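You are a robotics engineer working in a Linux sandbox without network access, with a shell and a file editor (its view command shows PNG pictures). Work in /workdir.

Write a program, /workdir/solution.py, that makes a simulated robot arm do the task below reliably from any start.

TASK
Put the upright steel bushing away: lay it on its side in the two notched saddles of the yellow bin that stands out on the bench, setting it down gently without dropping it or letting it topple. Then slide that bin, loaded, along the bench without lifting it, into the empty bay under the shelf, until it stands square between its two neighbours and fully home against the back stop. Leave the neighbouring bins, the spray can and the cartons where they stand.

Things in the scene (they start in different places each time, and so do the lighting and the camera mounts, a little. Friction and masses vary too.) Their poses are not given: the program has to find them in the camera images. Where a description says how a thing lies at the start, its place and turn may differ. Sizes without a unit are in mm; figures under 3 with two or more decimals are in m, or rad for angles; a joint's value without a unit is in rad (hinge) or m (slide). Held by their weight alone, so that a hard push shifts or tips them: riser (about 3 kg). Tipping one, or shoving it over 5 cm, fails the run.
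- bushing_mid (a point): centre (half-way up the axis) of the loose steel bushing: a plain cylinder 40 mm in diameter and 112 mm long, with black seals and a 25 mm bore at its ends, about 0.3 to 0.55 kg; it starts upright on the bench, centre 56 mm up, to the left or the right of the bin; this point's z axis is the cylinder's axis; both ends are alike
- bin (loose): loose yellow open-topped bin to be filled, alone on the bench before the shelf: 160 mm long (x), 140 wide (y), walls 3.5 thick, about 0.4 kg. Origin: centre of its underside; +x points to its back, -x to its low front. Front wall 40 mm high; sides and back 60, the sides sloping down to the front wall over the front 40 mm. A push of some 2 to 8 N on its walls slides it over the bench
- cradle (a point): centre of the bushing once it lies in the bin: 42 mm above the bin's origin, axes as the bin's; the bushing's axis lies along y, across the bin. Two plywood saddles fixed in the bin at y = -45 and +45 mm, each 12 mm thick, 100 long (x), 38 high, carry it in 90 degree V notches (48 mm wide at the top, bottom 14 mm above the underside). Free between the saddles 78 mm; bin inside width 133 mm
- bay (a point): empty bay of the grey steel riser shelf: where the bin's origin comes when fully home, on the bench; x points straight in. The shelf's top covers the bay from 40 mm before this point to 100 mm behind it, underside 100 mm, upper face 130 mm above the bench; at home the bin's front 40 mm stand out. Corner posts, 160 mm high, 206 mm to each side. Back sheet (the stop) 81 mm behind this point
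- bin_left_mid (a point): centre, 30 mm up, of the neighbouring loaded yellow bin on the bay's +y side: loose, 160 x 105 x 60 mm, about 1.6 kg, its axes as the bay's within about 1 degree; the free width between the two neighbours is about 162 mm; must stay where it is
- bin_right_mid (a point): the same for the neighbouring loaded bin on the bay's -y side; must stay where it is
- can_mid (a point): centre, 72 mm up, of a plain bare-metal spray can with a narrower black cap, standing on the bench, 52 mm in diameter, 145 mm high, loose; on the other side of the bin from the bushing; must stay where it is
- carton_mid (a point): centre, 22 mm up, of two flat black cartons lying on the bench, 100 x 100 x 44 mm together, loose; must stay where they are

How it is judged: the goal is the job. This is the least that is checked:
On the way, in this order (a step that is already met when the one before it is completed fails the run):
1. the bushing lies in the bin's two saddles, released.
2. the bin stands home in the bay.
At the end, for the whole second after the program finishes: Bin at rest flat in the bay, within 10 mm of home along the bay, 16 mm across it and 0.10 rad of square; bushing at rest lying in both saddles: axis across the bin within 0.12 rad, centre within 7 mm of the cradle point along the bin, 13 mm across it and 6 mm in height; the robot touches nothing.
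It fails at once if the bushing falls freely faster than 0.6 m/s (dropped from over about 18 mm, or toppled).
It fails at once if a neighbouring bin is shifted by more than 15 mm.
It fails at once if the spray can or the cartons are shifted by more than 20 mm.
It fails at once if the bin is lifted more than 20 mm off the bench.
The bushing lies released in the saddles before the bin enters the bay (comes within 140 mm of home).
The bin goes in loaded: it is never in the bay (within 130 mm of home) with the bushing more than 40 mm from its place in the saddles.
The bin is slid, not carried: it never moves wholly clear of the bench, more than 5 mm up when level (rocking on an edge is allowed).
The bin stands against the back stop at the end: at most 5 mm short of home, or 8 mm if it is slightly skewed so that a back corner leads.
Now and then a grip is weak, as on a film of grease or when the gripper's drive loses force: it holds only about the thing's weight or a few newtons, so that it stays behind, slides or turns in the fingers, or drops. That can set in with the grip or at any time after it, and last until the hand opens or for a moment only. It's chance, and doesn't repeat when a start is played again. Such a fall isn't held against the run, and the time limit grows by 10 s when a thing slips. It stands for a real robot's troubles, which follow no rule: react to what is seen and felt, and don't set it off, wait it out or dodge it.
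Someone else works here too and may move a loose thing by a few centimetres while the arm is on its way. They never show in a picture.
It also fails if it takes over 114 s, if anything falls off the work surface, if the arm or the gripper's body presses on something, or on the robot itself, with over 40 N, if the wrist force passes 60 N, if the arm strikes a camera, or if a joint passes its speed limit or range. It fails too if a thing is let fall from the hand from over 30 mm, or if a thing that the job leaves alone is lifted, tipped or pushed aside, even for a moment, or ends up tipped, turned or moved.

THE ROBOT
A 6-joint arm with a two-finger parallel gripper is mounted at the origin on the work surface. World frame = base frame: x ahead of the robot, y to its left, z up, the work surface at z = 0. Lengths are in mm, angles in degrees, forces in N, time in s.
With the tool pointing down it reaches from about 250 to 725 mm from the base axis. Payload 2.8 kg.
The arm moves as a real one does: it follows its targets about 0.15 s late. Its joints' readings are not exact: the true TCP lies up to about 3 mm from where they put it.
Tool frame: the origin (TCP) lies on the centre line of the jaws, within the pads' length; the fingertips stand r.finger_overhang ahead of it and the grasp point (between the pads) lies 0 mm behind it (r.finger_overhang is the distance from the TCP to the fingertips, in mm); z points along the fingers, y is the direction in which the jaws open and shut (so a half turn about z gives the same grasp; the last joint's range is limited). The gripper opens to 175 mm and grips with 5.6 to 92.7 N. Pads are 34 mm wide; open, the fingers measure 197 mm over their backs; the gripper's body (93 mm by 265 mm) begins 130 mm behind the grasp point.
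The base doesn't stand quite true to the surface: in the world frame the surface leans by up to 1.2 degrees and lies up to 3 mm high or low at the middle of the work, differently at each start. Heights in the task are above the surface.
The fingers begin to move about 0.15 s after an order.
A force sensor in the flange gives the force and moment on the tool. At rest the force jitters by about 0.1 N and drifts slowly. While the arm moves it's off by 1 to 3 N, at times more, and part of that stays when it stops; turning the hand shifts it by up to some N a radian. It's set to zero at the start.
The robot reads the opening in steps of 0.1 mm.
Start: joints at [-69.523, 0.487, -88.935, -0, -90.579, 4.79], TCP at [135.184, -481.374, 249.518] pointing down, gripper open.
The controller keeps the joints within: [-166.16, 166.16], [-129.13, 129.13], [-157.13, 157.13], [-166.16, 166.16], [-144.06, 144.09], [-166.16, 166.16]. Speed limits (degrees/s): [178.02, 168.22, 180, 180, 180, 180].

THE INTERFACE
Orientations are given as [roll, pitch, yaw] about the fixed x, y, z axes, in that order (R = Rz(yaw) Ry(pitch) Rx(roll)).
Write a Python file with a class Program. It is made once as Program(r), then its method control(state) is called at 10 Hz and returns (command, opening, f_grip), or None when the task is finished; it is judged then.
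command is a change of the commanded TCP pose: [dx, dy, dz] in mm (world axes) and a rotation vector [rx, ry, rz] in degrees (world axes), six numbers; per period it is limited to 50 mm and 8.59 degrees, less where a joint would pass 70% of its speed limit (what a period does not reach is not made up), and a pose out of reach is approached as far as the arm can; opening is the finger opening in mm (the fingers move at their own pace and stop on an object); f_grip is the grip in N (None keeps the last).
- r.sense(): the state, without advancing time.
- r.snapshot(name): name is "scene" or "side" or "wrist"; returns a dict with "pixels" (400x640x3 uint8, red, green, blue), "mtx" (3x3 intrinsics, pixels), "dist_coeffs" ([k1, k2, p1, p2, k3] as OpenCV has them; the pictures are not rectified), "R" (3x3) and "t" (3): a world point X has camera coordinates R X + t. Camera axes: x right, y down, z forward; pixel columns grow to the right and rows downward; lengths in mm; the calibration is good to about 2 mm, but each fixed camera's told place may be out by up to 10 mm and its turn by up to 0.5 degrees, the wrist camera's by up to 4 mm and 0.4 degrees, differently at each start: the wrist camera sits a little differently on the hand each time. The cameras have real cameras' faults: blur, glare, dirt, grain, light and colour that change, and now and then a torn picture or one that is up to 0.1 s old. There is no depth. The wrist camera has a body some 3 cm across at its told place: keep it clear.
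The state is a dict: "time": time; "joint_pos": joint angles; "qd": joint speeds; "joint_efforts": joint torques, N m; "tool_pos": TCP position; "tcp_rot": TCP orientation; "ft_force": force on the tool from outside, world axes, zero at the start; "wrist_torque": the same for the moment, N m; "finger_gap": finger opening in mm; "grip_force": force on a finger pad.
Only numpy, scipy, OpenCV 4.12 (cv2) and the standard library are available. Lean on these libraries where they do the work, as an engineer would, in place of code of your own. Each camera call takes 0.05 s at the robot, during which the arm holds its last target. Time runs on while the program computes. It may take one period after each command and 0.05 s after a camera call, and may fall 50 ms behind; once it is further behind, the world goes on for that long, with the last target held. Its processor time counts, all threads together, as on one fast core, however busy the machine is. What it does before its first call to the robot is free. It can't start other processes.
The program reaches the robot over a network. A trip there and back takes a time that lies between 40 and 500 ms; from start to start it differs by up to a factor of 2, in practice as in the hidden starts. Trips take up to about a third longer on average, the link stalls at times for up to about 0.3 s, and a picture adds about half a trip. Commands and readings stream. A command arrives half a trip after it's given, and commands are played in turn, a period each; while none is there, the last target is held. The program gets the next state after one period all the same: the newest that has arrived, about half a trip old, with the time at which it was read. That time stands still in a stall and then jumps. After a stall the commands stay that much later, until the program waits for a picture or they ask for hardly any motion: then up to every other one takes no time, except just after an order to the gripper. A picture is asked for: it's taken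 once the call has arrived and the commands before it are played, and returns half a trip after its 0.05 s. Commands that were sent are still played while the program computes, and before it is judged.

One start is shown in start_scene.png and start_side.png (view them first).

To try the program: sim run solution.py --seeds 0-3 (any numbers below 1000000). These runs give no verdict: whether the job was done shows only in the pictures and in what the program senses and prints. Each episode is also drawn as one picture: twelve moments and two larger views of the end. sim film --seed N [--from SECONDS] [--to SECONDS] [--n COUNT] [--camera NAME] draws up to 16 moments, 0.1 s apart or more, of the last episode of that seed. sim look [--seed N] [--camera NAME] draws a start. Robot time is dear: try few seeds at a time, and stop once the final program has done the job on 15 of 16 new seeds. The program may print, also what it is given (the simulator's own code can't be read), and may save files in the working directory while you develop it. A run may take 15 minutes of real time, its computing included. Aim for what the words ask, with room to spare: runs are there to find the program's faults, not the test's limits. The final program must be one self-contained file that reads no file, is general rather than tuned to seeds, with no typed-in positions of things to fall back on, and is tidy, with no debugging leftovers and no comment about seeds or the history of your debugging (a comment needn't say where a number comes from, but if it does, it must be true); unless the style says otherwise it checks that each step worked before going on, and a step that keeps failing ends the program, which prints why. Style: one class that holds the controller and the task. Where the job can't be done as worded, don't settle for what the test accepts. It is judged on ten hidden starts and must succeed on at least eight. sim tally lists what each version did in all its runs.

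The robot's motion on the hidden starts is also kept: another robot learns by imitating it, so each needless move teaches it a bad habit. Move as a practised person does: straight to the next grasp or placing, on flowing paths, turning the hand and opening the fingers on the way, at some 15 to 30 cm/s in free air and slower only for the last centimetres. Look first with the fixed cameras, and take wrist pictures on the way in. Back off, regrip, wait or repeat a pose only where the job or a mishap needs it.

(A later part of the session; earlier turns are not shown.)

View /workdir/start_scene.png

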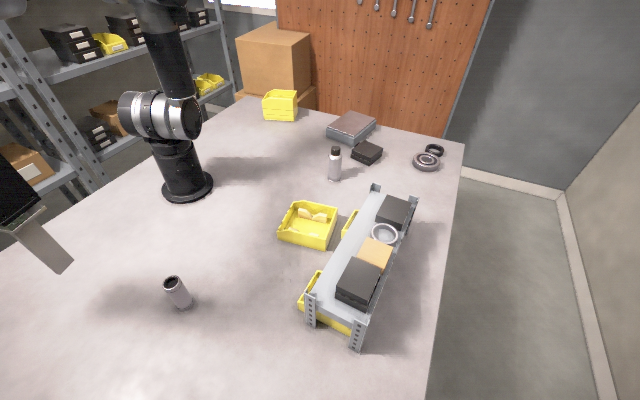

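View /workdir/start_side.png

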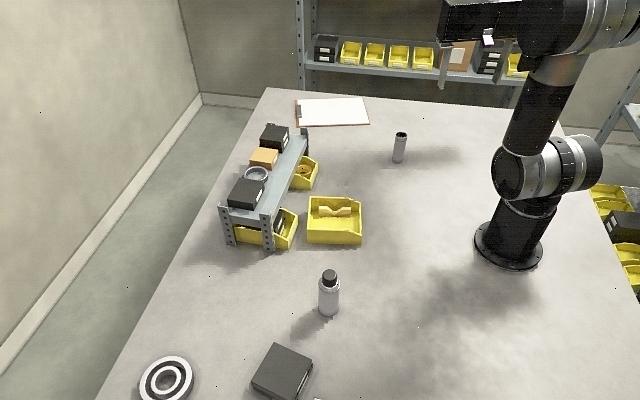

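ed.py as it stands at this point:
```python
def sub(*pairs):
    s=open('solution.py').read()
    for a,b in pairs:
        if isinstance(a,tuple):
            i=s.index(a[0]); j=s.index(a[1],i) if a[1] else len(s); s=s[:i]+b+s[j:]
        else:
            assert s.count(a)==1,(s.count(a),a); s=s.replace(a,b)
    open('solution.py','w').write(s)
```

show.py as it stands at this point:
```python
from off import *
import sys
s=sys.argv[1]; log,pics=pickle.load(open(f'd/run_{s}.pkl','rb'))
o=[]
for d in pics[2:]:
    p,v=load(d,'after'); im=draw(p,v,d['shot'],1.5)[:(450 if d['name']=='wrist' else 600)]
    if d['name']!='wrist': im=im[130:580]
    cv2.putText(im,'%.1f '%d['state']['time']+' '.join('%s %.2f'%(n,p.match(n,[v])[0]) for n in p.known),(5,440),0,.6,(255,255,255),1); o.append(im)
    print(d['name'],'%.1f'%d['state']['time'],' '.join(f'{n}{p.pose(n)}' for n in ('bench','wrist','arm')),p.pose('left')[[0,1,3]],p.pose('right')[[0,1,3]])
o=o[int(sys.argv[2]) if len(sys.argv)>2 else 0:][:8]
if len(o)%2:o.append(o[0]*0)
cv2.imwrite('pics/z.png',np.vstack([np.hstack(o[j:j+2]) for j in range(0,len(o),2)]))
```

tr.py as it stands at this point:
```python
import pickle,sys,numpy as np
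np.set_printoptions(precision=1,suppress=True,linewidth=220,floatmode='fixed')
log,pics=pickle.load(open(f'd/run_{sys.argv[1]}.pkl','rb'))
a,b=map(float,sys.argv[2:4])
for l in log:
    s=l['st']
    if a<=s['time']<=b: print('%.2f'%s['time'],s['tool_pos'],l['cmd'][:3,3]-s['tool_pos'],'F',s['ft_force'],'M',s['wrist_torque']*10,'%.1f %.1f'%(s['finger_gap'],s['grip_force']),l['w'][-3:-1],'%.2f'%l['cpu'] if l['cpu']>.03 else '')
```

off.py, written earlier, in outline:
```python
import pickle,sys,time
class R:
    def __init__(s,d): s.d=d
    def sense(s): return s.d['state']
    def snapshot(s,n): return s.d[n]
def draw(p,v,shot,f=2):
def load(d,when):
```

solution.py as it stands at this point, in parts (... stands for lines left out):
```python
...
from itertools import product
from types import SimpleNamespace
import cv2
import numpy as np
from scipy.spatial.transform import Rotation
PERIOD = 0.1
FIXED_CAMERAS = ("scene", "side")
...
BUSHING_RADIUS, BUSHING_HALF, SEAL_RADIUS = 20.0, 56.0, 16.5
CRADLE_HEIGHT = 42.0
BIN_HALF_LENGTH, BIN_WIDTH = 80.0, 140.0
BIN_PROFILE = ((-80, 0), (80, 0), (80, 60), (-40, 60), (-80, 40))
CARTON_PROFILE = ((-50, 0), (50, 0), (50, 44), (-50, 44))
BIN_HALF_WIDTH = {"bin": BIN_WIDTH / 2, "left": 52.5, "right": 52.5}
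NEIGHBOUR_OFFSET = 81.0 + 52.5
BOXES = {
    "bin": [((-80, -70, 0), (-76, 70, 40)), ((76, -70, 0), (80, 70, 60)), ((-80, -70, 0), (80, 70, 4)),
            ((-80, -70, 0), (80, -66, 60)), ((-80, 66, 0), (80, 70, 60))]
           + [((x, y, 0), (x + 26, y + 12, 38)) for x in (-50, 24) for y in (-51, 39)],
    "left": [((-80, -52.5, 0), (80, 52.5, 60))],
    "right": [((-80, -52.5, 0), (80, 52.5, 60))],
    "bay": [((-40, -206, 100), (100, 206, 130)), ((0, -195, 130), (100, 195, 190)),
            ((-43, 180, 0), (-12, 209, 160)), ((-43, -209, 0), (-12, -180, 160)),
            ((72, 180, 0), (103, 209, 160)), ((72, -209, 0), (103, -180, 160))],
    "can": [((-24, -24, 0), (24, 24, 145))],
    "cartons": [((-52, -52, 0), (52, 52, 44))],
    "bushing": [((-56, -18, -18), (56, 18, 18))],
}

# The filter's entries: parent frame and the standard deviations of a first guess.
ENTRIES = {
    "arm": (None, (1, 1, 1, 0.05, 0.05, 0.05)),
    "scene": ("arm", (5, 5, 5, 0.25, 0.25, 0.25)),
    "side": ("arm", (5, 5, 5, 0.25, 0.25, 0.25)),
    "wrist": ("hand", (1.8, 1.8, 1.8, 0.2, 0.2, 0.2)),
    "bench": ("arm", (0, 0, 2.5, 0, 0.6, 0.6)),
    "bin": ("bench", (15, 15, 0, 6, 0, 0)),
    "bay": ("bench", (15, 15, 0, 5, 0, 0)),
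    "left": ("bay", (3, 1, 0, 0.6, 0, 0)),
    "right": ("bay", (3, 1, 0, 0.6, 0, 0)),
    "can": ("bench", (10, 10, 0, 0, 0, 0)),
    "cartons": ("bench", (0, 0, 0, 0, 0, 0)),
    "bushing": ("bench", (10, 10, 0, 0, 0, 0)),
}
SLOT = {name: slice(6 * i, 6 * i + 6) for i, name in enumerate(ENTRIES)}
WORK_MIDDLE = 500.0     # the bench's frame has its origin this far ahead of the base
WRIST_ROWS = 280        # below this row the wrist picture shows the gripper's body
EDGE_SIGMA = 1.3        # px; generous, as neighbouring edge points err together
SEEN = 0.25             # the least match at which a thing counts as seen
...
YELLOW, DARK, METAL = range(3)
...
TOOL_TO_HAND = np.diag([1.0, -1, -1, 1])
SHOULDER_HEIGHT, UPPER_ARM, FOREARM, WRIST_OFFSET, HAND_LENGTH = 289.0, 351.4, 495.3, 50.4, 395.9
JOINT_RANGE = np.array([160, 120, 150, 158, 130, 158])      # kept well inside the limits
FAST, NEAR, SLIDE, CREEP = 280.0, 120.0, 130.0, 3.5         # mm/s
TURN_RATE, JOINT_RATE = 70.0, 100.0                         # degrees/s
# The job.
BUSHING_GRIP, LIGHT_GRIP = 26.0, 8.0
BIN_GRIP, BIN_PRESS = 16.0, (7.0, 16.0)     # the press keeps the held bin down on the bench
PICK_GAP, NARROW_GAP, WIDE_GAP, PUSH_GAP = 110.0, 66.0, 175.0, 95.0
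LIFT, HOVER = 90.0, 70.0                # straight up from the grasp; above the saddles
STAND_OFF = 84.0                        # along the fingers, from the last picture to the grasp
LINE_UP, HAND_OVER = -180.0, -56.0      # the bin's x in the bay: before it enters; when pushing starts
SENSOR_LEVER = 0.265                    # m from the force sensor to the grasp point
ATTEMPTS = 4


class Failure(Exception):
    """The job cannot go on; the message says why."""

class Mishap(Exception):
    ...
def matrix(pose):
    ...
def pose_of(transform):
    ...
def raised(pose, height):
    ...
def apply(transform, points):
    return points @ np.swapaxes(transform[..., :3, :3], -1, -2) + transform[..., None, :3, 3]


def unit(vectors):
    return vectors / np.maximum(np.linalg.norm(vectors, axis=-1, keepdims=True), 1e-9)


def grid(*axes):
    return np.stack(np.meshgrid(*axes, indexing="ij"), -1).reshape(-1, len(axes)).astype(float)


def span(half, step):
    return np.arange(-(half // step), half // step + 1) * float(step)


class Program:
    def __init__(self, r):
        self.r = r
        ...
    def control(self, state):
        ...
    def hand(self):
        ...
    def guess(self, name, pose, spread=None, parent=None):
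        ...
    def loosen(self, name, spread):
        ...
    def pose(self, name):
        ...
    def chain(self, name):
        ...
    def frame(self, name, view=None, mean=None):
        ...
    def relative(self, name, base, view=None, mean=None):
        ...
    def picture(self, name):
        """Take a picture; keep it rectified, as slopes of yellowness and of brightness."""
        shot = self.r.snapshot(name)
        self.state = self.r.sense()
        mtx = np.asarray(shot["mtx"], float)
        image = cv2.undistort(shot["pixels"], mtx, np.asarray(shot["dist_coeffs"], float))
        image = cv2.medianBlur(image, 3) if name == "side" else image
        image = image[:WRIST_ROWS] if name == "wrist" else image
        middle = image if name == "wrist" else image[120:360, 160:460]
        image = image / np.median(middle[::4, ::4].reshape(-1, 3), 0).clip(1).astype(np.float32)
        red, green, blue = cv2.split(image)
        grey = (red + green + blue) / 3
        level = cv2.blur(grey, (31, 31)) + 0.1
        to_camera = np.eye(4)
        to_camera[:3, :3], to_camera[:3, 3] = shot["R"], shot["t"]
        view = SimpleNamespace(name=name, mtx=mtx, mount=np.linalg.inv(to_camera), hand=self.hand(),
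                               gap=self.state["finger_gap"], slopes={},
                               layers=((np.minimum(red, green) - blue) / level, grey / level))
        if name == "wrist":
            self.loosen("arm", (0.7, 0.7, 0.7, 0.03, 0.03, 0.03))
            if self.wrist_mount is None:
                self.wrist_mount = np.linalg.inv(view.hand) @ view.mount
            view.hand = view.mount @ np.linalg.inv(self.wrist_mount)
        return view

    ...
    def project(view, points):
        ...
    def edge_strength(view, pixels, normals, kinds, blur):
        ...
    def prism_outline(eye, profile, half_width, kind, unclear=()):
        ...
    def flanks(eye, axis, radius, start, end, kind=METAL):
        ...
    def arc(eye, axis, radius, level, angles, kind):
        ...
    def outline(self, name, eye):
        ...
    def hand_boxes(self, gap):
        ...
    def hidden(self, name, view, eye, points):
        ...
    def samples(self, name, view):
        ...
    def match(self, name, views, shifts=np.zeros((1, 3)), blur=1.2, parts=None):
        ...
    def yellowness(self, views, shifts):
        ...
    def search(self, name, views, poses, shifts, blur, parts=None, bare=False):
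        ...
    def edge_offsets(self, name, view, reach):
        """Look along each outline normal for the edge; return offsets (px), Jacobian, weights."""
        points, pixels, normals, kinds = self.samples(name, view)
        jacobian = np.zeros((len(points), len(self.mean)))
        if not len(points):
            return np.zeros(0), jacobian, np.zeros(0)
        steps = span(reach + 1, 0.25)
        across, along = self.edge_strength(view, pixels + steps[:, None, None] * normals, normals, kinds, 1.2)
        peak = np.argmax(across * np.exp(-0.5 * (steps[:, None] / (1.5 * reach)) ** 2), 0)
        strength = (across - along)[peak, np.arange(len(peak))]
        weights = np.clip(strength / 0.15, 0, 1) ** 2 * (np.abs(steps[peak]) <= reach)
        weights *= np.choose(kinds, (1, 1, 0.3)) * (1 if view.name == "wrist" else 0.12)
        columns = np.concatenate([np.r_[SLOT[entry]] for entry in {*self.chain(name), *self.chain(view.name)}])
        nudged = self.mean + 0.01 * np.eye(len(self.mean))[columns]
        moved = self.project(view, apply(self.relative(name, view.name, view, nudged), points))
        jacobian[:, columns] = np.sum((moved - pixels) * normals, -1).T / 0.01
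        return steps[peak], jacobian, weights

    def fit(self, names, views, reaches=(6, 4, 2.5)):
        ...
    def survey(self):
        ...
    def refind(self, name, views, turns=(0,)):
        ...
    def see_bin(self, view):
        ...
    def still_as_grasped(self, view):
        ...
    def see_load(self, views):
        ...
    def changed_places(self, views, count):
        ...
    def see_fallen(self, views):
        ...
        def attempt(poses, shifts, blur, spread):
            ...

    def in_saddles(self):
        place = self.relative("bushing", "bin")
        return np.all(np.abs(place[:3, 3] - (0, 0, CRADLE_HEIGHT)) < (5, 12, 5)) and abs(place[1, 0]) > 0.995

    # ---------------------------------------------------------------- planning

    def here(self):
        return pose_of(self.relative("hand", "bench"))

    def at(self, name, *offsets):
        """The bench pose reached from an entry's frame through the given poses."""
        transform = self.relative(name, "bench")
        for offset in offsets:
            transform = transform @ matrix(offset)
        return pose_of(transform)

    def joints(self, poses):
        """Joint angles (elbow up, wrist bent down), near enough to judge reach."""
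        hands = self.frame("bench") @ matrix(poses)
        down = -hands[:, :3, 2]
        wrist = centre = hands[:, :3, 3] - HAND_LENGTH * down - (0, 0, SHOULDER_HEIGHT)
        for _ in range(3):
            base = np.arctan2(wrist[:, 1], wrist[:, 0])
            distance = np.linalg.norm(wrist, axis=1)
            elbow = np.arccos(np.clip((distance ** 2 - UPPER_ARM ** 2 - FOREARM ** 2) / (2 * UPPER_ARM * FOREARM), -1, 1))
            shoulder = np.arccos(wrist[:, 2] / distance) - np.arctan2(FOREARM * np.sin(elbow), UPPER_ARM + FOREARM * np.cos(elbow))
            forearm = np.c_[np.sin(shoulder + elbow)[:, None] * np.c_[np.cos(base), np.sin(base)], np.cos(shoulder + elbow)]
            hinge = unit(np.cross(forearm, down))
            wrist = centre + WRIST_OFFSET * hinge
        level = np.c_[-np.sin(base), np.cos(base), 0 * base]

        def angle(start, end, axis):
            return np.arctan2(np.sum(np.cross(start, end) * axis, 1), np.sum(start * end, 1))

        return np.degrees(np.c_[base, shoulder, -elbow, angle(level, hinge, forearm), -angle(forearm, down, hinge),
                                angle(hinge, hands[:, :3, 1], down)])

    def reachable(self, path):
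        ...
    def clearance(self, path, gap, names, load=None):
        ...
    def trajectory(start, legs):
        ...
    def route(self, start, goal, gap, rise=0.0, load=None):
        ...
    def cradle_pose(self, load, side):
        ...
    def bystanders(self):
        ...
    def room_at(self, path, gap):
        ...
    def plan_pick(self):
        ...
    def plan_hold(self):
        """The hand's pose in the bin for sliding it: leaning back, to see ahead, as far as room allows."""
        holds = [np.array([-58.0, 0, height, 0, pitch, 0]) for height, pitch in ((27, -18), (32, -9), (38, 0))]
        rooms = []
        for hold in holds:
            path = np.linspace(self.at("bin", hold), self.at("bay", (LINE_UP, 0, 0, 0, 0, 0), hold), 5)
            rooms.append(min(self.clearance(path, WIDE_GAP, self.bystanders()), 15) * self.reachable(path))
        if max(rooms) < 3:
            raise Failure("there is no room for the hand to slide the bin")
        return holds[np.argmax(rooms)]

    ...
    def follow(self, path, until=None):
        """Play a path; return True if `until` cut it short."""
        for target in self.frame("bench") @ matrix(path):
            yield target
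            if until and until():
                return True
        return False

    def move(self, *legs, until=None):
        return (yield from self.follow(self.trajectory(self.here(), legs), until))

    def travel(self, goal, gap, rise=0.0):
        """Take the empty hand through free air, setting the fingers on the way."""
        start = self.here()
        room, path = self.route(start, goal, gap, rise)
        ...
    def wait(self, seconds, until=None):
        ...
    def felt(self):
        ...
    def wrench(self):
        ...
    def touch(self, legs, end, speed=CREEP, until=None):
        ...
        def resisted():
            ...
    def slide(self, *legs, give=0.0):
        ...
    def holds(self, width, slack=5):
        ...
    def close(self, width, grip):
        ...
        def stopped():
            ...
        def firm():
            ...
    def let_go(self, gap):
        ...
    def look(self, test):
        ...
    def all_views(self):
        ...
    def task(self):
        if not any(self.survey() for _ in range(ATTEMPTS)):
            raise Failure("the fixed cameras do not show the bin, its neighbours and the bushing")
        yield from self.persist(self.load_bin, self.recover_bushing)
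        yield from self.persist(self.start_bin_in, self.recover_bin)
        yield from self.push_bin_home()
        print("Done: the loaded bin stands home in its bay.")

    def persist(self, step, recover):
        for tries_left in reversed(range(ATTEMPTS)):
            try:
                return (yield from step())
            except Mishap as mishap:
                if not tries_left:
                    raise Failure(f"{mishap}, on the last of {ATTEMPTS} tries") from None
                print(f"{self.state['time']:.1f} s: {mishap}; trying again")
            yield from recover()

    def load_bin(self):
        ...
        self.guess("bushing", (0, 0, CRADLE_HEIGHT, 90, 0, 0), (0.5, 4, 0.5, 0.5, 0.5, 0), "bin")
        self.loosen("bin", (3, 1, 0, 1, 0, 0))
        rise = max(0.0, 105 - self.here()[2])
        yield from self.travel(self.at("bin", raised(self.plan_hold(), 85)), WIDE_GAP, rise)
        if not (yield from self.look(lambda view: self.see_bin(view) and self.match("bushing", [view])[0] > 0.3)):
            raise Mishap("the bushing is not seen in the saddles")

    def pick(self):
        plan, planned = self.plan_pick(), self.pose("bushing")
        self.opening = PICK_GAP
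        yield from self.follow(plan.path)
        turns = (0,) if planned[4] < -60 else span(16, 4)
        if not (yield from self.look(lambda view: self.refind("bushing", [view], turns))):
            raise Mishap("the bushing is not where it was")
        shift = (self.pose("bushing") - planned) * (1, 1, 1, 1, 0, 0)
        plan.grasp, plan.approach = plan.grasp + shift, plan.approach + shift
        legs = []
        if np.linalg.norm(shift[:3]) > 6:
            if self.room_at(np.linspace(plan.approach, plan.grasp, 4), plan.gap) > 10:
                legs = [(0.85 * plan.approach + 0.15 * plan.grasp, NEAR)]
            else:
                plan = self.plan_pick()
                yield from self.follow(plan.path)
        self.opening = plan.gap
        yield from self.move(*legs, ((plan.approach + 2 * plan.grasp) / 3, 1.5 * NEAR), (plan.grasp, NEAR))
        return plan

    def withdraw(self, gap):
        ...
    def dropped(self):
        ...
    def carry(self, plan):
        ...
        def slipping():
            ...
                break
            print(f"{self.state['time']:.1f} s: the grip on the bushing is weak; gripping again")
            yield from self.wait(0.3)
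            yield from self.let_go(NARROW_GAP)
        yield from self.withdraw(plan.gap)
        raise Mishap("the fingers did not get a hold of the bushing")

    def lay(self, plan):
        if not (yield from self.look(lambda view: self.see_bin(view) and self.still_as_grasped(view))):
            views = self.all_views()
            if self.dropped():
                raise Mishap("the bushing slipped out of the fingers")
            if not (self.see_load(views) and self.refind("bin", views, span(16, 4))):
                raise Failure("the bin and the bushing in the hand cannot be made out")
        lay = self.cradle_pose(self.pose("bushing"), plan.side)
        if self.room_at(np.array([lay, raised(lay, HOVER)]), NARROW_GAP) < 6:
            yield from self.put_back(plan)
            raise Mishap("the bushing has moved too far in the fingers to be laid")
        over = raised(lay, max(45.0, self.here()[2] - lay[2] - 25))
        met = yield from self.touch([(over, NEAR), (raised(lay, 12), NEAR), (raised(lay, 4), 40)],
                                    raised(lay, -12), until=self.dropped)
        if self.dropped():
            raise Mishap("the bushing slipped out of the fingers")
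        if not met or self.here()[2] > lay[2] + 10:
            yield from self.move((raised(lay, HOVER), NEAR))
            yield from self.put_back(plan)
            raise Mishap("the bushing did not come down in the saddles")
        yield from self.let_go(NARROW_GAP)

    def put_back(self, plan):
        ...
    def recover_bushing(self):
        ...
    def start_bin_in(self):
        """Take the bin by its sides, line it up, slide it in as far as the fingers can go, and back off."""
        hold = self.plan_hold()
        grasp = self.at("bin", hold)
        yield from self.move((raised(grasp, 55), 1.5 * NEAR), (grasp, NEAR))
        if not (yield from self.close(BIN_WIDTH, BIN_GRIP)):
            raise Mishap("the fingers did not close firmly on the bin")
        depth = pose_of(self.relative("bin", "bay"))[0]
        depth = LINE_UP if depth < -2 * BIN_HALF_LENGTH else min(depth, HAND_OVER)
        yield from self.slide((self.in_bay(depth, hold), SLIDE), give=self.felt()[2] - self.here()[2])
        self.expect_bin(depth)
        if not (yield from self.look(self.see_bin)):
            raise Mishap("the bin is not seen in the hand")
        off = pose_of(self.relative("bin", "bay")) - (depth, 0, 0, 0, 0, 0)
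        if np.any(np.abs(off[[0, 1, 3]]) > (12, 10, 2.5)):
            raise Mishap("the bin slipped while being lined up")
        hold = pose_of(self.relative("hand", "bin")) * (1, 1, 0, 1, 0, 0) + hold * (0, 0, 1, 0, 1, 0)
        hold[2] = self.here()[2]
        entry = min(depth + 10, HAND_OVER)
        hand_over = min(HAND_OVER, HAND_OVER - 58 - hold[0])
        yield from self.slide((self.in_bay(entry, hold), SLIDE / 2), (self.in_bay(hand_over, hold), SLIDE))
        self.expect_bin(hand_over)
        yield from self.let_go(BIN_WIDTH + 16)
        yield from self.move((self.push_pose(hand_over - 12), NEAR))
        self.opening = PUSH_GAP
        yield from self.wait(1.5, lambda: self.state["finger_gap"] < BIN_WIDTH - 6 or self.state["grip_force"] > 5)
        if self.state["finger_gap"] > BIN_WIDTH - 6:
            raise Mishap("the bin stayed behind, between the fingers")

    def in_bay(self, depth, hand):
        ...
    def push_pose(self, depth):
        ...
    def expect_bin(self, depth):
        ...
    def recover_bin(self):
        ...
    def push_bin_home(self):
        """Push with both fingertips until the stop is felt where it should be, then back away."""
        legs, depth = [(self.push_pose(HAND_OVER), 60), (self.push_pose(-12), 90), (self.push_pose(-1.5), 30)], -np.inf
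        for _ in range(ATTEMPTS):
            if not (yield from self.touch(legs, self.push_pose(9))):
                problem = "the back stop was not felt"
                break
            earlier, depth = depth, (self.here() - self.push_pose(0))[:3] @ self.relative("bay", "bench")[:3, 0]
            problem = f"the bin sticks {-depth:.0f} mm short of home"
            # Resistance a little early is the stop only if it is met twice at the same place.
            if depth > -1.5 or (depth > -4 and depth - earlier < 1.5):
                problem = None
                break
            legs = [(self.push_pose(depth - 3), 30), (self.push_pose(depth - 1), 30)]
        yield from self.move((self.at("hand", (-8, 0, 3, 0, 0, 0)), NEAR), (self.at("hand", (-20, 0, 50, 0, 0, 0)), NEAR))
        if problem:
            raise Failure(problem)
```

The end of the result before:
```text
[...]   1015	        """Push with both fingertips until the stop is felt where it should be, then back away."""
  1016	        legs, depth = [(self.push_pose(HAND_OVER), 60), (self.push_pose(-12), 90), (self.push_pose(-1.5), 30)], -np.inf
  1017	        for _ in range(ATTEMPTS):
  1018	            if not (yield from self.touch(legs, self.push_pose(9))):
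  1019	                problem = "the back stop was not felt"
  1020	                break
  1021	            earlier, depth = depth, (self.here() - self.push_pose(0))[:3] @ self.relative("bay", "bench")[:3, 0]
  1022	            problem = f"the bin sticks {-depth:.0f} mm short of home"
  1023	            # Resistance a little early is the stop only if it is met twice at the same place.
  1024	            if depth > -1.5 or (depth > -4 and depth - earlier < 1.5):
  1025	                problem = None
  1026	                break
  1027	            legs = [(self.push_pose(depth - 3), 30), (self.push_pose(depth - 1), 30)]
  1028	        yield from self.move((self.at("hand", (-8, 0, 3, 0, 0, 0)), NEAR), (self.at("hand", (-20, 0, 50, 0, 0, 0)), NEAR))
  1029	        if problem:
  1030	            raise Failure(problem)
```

```bash
cd /workdir; python3 - <<'E'
from ed import sub
sub(
('[((-24, -24, 0), (24, 24, 145))]','[((-29, -29, 0), (29, 29, 149))]'),
('''    "bin": [((-80, -70, 0), (-76''','''    # Floor, walls, and the saddles' shoulders.
    "bin": [((-80, -70, 0), (-76'''),
('''    "bay": [((-40''','''    # The shelf's top, what is stored on it, and its posts.
    "bay": [((-40'''),
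('''    "arm": (None,''','''    "arm": (None,'''),
("# The filter's entries: parent frame and the standard deviations of a first guess.",
 "# The filter's entries: parent frame and the standard deviations of a first guess. The first\n# four are errors: of the arm's readings and of the cameras' told poses. The bushing's axis is its x."),
('''        middle = image if name''','''        # The grey bench, which fills most of the middle, sets the white balance and the exposure.
        middle = image if name'''),
("as slopes of yellowness and of brightness","as layers of yellowness and of brightness"),
('''if name == "side" else image
''','''if name == "side" else image       # it has dead pixels
'''),
('''        weights *= np.choose(kinds, (1, 1, 0.3))''','''        # Shadows and reflections shift metal edges, and blur swells the small things in the fixed views.
        weights *= np.choose(kinds, (1, 1, 0.3))'''),
(("            elbow = np.arccos","            hinge = unit"),'''            cosine = (distance ** 2 - UPPER_ARM ** 2 - FOREARM ** 2) / (2 * UPPER_ARM * FOREARM)
            elbow = np.arccos(np.clip(cosine, -1, 1))
            shoulder = (np.arccos(wrist[:, 2] / distance)
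                        - np.arctan2(FOREARM * np.sin(elbow), UPPER_ARM + FOREARM * np.cos(elbow)))
            slant = shoulder + elbow
            forearm = np.c_[np.sin(slant) * np.cos(base), np.sin(slant) * np.sin(base), np.cos(slant)]
'''),
('''        if not (yield from self.look(lambda view: self.refind("bushing", [view], turns))):
''','''        seen = yield from self.look(lambda view: self.refind("bushing", [view], turns))
        if not (seen or self.refind("bushing", self.all_views(), turns)):
'''),
('''    def pick(self):
''','''    def pick(self):
        """Bring the open fingers around the bushing, looking once on the way in; return the plan."""
'''),
(("    def lay(self","        lay = self.cradle_pose"),'''    def lay(self, plan):
        """See how the bushing sits in the hand, lower it until the saddles are felt, and let go."""
        seen = yield from self.look(lambda view: self.dropped() or (self.see_bin(view) and self.still_as_grasped(view)))
        if not seen:
            views = self.all_views()
            seen = self.see_load(views) and self.refind("bin", views, span(16, 4))
        if self.dropped():
            raise Mishap("the bushing slipped out of the fingers")
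        if not seen:
            raise Failure("the bin and the bushing in the hand cannot be made out")
'''),
('''self.at("bay", (LINE_UP, 0, 0, 0, 0, 0), hold), 5)''','''self.in_bay(LINE_UP, hold), 5)'''),
("holds = [np.array([-58.0, 0,","holds = [np.array([HOLD_AT, 0,"),
("HAND_OVER - 58 - hold[0])","HAND_OVER + HOLD_AT - hold[0])"),
("SENSOR_LEVER = 0.265 ","HOLD_AT = -58.0                         # where the fingers hold the side walls, along the bin\nSENSOR_LEVER = 0.265 "),
('''        hold = pose_of(self.relative("hand", "bin"))''','''        # Go in by where the bin is seen in the hand; the fingers stop short of the neighbours.
        hold = pose_of(self.relative("hand", "bin"))'''),
('''        yield from self.let_go(BIN_WIDTH + 16)
''','''        # The fingers can close in front of the bin only if it came along.
        yield from self.let_go(BIN_WIDTH + 16)
'''),
('''        yield from self.move((self.at("hand", (-8, 0, 3, 0, 0, 0)), NEAR), (self.at("hand", (-20, 0, 50, 0, 0, 0)), NEAR))''',
'''        yield from self.move(*((self.at("hand", (x, 0, z, 0, 0, 0)), NEAR) for x, z in ((-8, 3), (-20, 50))))'''),
('''    def move(self, *legs, until=None):''','''    def move(self, *legs, until=None):
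        """Go through legs of (pose, speed) in one flowing motion."""'''),
('''    def persist(self, step, recover):''','''    def persist(self, step, recover):
        """Do a step; after a mishap, recover and do it again, a few times at most."""'''),
('''    def joints(self, poses):''','''    def joints(self, poses):'''),
('''    def here(self):''','''    def here(self):
        """The hand's commanded pose on the bench."""'''),
('''def grid(*axes):''','''def grid(*axes):
    """Every combination of the axes' values, one to a row."""'''),
('''def span(half, step):''','''def span(half, step):
    """Evenly spaced values about zero."""'''),
)
E
awk 'length>120{print FILENAME": "FNR}' solution.py; source inj.sh; inj 106 drop 18; inj 20 stay 0; inj 9 bin 14; inj 0 drop 21
```

```text
== drop 18
seed 106: ran (39.53 s, 6.11 s of it while the program computed)
  peaks (forces smoothed over 0.04 s; joint_speed as a share of its limit): {'wrist_N': 16.52, 'joint_speed': 0.55}
  printed:
      look 7.0 True bin 0.57 bushing 0.83 bin [-195.2   -4.7  -11.6] bu bench [-49.7 404.4  56.    0.  -90. ]
    11.1 s: the bushing slipped out of the fingers; trying again
      look 19.8 True bin 0.87 bushing 0.92 bin [-195.5   -4.6  -11.7] bu bench [-0.7 93.9 20.  96.   0. ]
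      look 23.5 True bin 0.62 bushing 0.96 bin [-195.    -6.5  -11.4] bu hand [ -0.8  -0.   -1.6  -0.  -19.4]
      touch True 1.6 past brink t=25.5
      look 29.0 True bin 0.90 bushing 0.89 bin [-194.2   -7.5  -11.7] bu bin [-0.1  0.5 41.9 90.   0. ]
      look 31.7 True bin 0.87 bushing 0.80 bin [-180.5    0.1   -1. ] bu bin [-0.2  0.4 41.8 90.   0. ]
      touch True 1.7 past brink t=37.2
    Done: the loaded bin stands home in its bay.
seed 106 drawn, picture: /workdir/pics/film_97_106.png
== stay 0
seed 20: ran (34.43 s, 1.38 s of it while the program computed)
  peaks (forces smoothed over 0.04 s; joint_speed as a share of its limit): {'wrist_N': 16.91, 'joint_speed': 0.52}; upsets: ['bushing was moved 26 mm at 3.3 s']
  printed:
      look 4.5 True bin 0.17 bushing 0.84 bin [-211.1 -117.7    8.2] bu bench [ -20.3 -220.5   56.     0.   -90. ]
    9.7 s: the grip on the bushing is weak; gripping again
      look 14.8 True bin 0.82 bushing 0.92 bin [-209.4 -119.4    8.8] bu hand [  0.4   0.    4.    0.  -44.4]
      touch True 4.1 past brink t=17.6
      look 21.6 True bin 0.93 bushing 0.71 bin [-208.1 -118.5    8.9] bu bin [ 0.   2.5 42.  90.   0. ]
      look 25.5 True bin 0.93 bushing 0.76 bin [-180.1   -2.6    0.2] bu bin [-0.   2.7 41.8 90.   0.1]
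      touch True 3.6 past brink t=31.9
    Done: the loaded bin stands home in its bay.
seed 20 drawn, picture: /workdir/pics/film_98_20.png
== bin 14
seed 9: ran (39.24 s, 2.19 s of it while the program computed)
  peaks (forces smoothed over 0.04 s; joint_speed as a share of its limit): {'wrist_N': 16.07, 'joint_speed': 0.52}; upsets: ['bushing was moved 22 mm at 3.6 s']
  printed:
      look 4.4 True bin 0.23 bushing 0.82 bin [-199.    34.1    5.3] bu bench [  12.6 -356.3   56.     0.   -90. ]
      look 9.7 True bin 0.66 bushing 0.60 bin [-196.9   35.8    4.4] bu hand [  0.7  -0.    5.5  -0.  -39.2]
      touch True 6.4 past brink t=13.2
      look 17.1 True bin 0.75 bushing 0.58 bin [-196.4   35.8    4.8] bu bin [-0.   2.1 42.  90.   0. ]
      look 20.1 True bin 0.78 bushing 0.73 bin [-180.8    0.7    0.2] bu bin [-0.1  2.5 41.9 90.1  0. ]
    23.6 s: the bin stayed behind, between the fingers; trying again
      look 28.3 True bin 0.83 bushing 0.54 bin [-103.2   -1.3   -0.1] bu bin [-0.1  2.4 41.9 90.   0. ]
      look 31.0 True bin 0.76 bushing 0.65 bin [-102.2   -2.2   -0.2] bu bin [-0.1  2.4 41.8 90.1  0.1]
      touch True 3.9 past brink t=36.8
    Done: the loaded bin stands home in its bay.
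seed 9 drawn, picture: /workdir/pics/film_99_9.png
== drop 21
seed 0: ran (16.53 s, 1.69 s of it while the program computed)
  peaks (forces smoothed over 0.04 s; joint_speed as a share of its limit): {'wrist_N': 43.94, 'joint_speed': 0.4}
  printed:
      look 5.8 True bin 0.00 bushing 0.84 bin [-205.  -140.3   -4.1] bu bench [ 59.3 306.   56.    0.  -90. ]
      look 10.9 False bin 0.68 bushing 0.00 bin [-200.7 -144.7   -3.5] bu hand [ -0.2  -0.    4.   -0.  -45.1]
      look 11.5 False bin 0.69 bushing -0.00 bin [-200.8 -144.8   -3.5] bu hand [ -0.2  -0.    4.   -0.  -45.1]
      touch True -48.8 past brink t=14.1
    Stopped: there is no place to put the bushing down for a new grasp
seed 0 drawn, picture: /workdir/pics/film_100_0.png
```

```bash
cd /workdir; cp d/run_0.pkl d/run_turn0.pkl; python3 show.py 0; python3 tr.py 0 9 16 | cut -c1-130; python3 -c "
from off import *
log,pics=pickle.load(open('d/run_0.pkl','rb')); p,v=load(pics[-1],'after'); print(p.pose('bushing'),p.here())"
```

View /workdir/pics/z.png

View /workdir/pics/film_100_0.png

```text
wrist 5.8 bench[500.    0.   -1.8   0.    0.2   0.1] wrist[-0.5  0.  -1.2 -0.  -0.   0. ] arm[ 0.3  0.3 -0.5  0.   0.  -0. ] [  0.  133.5   0. ] [   0.1 -133.5   -0. ]
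wrist 10.9 bench[500.    0.    0.1   0.    0.2   0.4] wrist[-1.4 -1.8 -1.9 -0.  -0.   0. ] arm[ 0.3  0.1  0.4 -0.  -0.   0. ] [ -0.5 133.6   0. ] [   0.7 -133.6   -0.2]
wrist 11.5 bench[500.    0.    0.1   0.    0.2   0.4] wrist[-1.4 -1.8 -1.9 -0.  -0.   0. ] arm[ 0.3  0.1  0.4 -0.  -0.   0. ] [ -0.5 133.6   0. ] [   0.7 -133.6   -0.2]
scene 12.0 bench[500.    0.    0.1   0.    0.2   0.4] wrist[-1.4 -1.8 -1.9 -0.  -0.   0. ] arm[ 0.3  0.1  0.4 -0.  -0.   0. ] [ -0.5 133.6   0. ] [   0.7 -133.6   -0.2]
side 12.4 bench[500.    0.    0.1   0.    0.2   0.4] wrist[-1.4 -1.8 -1.9 -0.  -0.   0. ] arm[ 0.3  0.1  0.4 -0.  -0.   0. ] [ -0.5 133.6   0. ] [   0.7 -133.6   -0.2]
wrist 12.8 bench[500.    0.    0.1   0.    0.2   0.4] wrist[-1.4 -1.8 -1.9 -0.  -0.   0. ] arm[ 0.3  0.1  0.4 -0.  -0.   0. ] [ -0.5 133.6   0. ] [   0.7 -133.6   -0.2]
9.03 [559.0 298.2 127.2] [ -14.5 -113.7    1.9] F [-4.3 -6.9 -7.4] M [-22.7   6.5   1.6] 39.6 26.0 ['load_bin:837', 'carry:895'] 
9.12 [557.3 287.0 132.1] [ -16.4 -130.1   -5.7] F [-4.6 -7.1 -6.9] M [-21.1   6.0   1.6] 39.6 26.0 ['load_bin:837', 'carry:895'] 
9.23 [554.2 265.6 134.7] [ -16.9 -136.4  -10.9] F [-4.4 -7.0 -7.3] M [-19.4   5.5   1.5] 39.6 26.0 ['load_bin:837', 'carry:895'] 
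9.33 [551.1 242.2 135.1] [ -17.5 -140.6  -13.9] F [-3.8 -7.9 -7.1] M [-17.2   4.9   1.3] 39.6 26.0 ['load_bin:837', 'carry:895'] 
9.43 [548.3 216.3 135.0] [ -18.3 -142.4  -16.4] F [-4.1 -7.6 -4.6] M [-14.1   4.1   1.2] 39.6 26.0 ['load_bin:837', 'carry:895'] 
9.51 [545.8 196.0 133.4] [ -19.4 -149.7  -17.4] F [-4.8 -8.5 -5.5] M [-12.0   3.4   1.0] 39.6 26.0 ['load_bin:837', 'carry:895'] 
9.63 [541.3 161.5 129.7] [ -18.5 -142.4  -16.3] F [-3.2 -9.3 -4.5] M [-7.6  2.6  1.1] 39.6 26.0 ['load_bin:837', 'carry:895'] 
9.72 [538.4 138.5 127.3] [ -18.9 -144.3  -16.3] F [-5.0 -9.0 -4.9] M [-4.5  1.8  1.1] 39.6 26.0 ['load_bin:837', 'carry:895'] 
9.83 [534.3 106.2 124.1] [ -17.5 -132.5  -15.0] F [-4.1 -8.4 -3.4] M [-0.1  1.0  0.9] 39.6 26.0 ['load_bin:837', 'carry:895'] 
9.89 [532.3  90.1 122.4] [ -17.3 -130.5  -14.7] F [-5.3 -8.8 -3.5] M [2.0 0.7 0.7] 39.6 26.0 ['load_bin:837', 'carry:895'] 
10.02 [527.9  55.6 118.9] [ -13.9 -103.6  -11.9] F [-4.7 -7.7 -3.6] M [ 6.5 -0.2  0.7] 39.6 26.0 ['load_bin:837', 'carry:895'] 
10.12 [525.4  27.0 116.9] [-11.8 -77.8 -10.1] F [-3.5 -7.8 -2.6] M [10.2 -1.2  0.8] 39.6 26.0 ['load_bin:837', 'carry:895'] 
10.23 [522.7   0.2 115.0] [ -9.2 -51.6  -8.3] F [-5.2 -7.7  3.1] M [ 7.2 -0.2  0.5] 44.4 0.0 ['load_bin:837', 'carry:895'] 
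10.32 [520.3 -17.1 113.1] [ -6.8 -34.2  -6.4] F [-4.3 -9.3  2.4] M [ 8.7 -0.4  0.4] 45.8 0.0 ['lay:914', 'look:1086'] 
10.39 [518.5 -29.5 111.7] [ -5.0 -22.4  -5.0] F [-4.0 -8.4  1.9] M [ 9.6 -0.6  0.3] 46.0 0.0 ['touch:764', 'move:728'] 0.92
13.54 [515.4 -50.8 109.9] [-2.0 -3.1 -3.5] F [-3.5 -6.5 10.0] M [ 2.4 -0.6  1.0] 38.3 26.0 ['touch:764', 'move:728'] 
13.62 [515.4 -50.8 109.9] [-2.3 -6.5 -3.9] F [-3.4 -6.5  9.9] M [ 2.4 -0.7  1.0] 38.3 26.0 ['touch:764', 'move:728'] 
13.74 [515.4 -50.8 109.9] [ -2.6 -10.4  -4.4] F [-3.2 -6.4 10.0] M [ 2.4 -0.6  1.1] 38.3 26.0 ['touch:764', 'move:728'] 
13.84 [515.1 -51.0 109.8] [ -2.6 -14.2  -4.8] F [-2.0 -6.8 12.9] M [-4.9 -3.9  4.0] 38.3 26.2 ['touch:764', 'move:728'] 
13.95 [514.6 -51.9 109.8] [ -2.4 -17.3  -5.3] F [-2.1 -5.9 21.0] M [-21.9  -2.7   4.8] 38.3 26.4 ['touch:764', 'move:728'] 
14.04 [514.4 -54.0 110.2] [ -2.1 -15.2  -0.1] F [-1.6 -6.4 30.3] M [-41.1   0.2   4.5] 38.3 26.4 ['touch:1080', 'touch:767'] 
14.14 [513.8 -58.1 111.1] [ -1.6 -11.6  -0.5] F [-2.7 -8.9 35.5] M [-51.6   4.8   2.3] 38.3 26.3 ['lay:932', 'move:728'] 
14.23 [513.2 -62.4 112.1] [-1.1 -9.4  0.4] F [ -5.5 -11.7  34.7] M [-48.9   9.7  -0.3] 38.3 26.2 ['lay:932', 'move:728'] 
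14.32 [512.6 -66.9 112.5] [-0.8 -8.2  3.1] F [ -6.3 -15.2  44.7] M [-66.8  15.3  -0.8] 38.5 26.1 ['lay:932', 'move:728'] 
14.42 [512.3 -71.7 112.9] [-0.7 -7.4  6.4] F [ -7.9 -18.9  33.4] M [-49.9  18.7  -1.6] 38.6 25.8 ['lay:932', 'move:728'] 
14.54 [512.1 -72.9 113.4] [ -0.8 -10.1   9.4] F [ -4.6 -12.3   5.2] M [-8.4  1.5  0.7] 38.6 26.0 ['lay:932', 'move:728'] 
14.63 [511.9 -70.5 112.4] [ -0.7 -15.3  13.1] F [ -3.7 -10.7   3.9] M [-6.0  0.2  0.9] 38.5 26.0 ['lay:932', 'move:728'] 
14.73 [510.9 -68.9 111.4] [  0.2 -18.4  15.4] F [ -2.3 -10.9   4.0] M [-8.6 -4.5  1.2] 38.5 26.1 ['lay:932', 'move:728'] 
14.84 [508.0 -70.2 111.9] [  3.0 -17.4  15.2] F [-4.9 -8.0 -3.8] M [-0.1  1.1  0.7] 38.6 25.8 ['lay:932', 'move:728'] 
14.94 [508.5 -74.3 115.0] [  2.5 -13.4  12.1] F [-4.1 -9.4 -4.4] M [-4.0  0.3  0.9] 38.5 25.9 [] 
[ 24.9  -0.  -24.5  -0.   18.6   0. ] [ 12.8 -51.2 106.6  80.4  44.4  -0.1]
```

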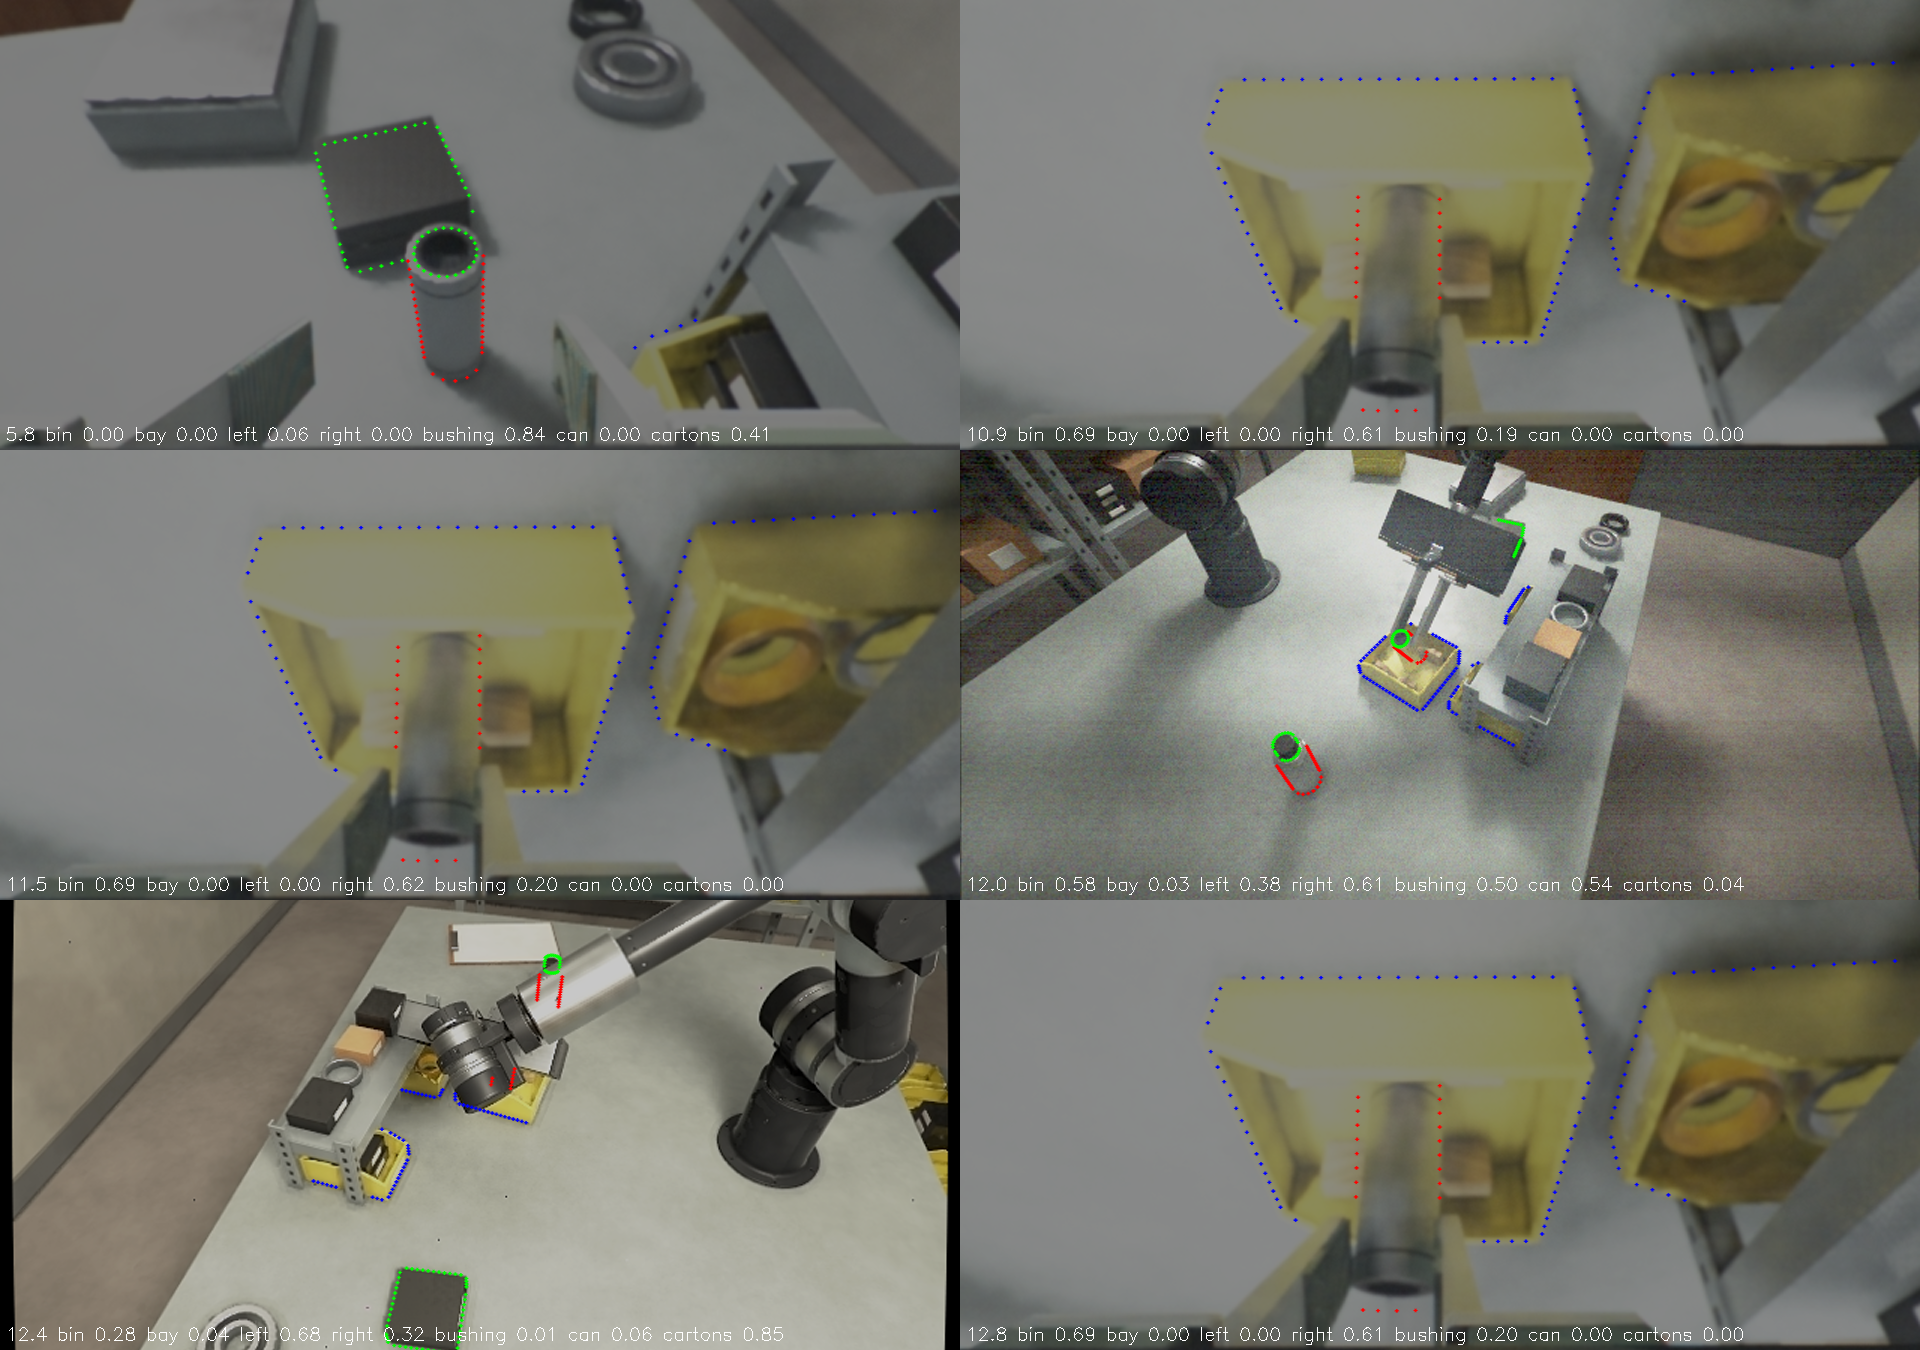

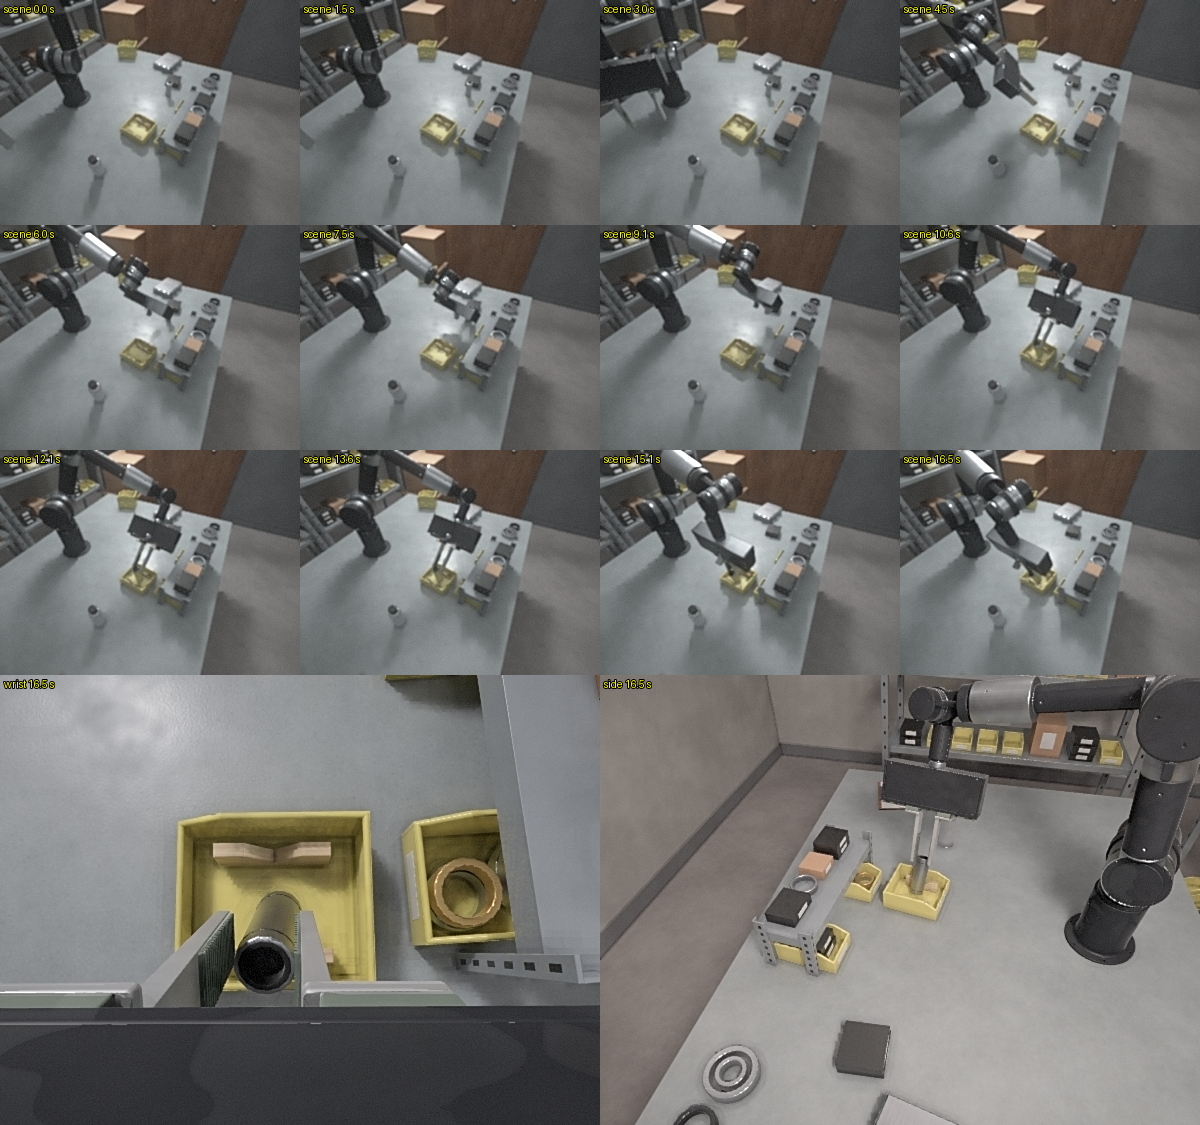

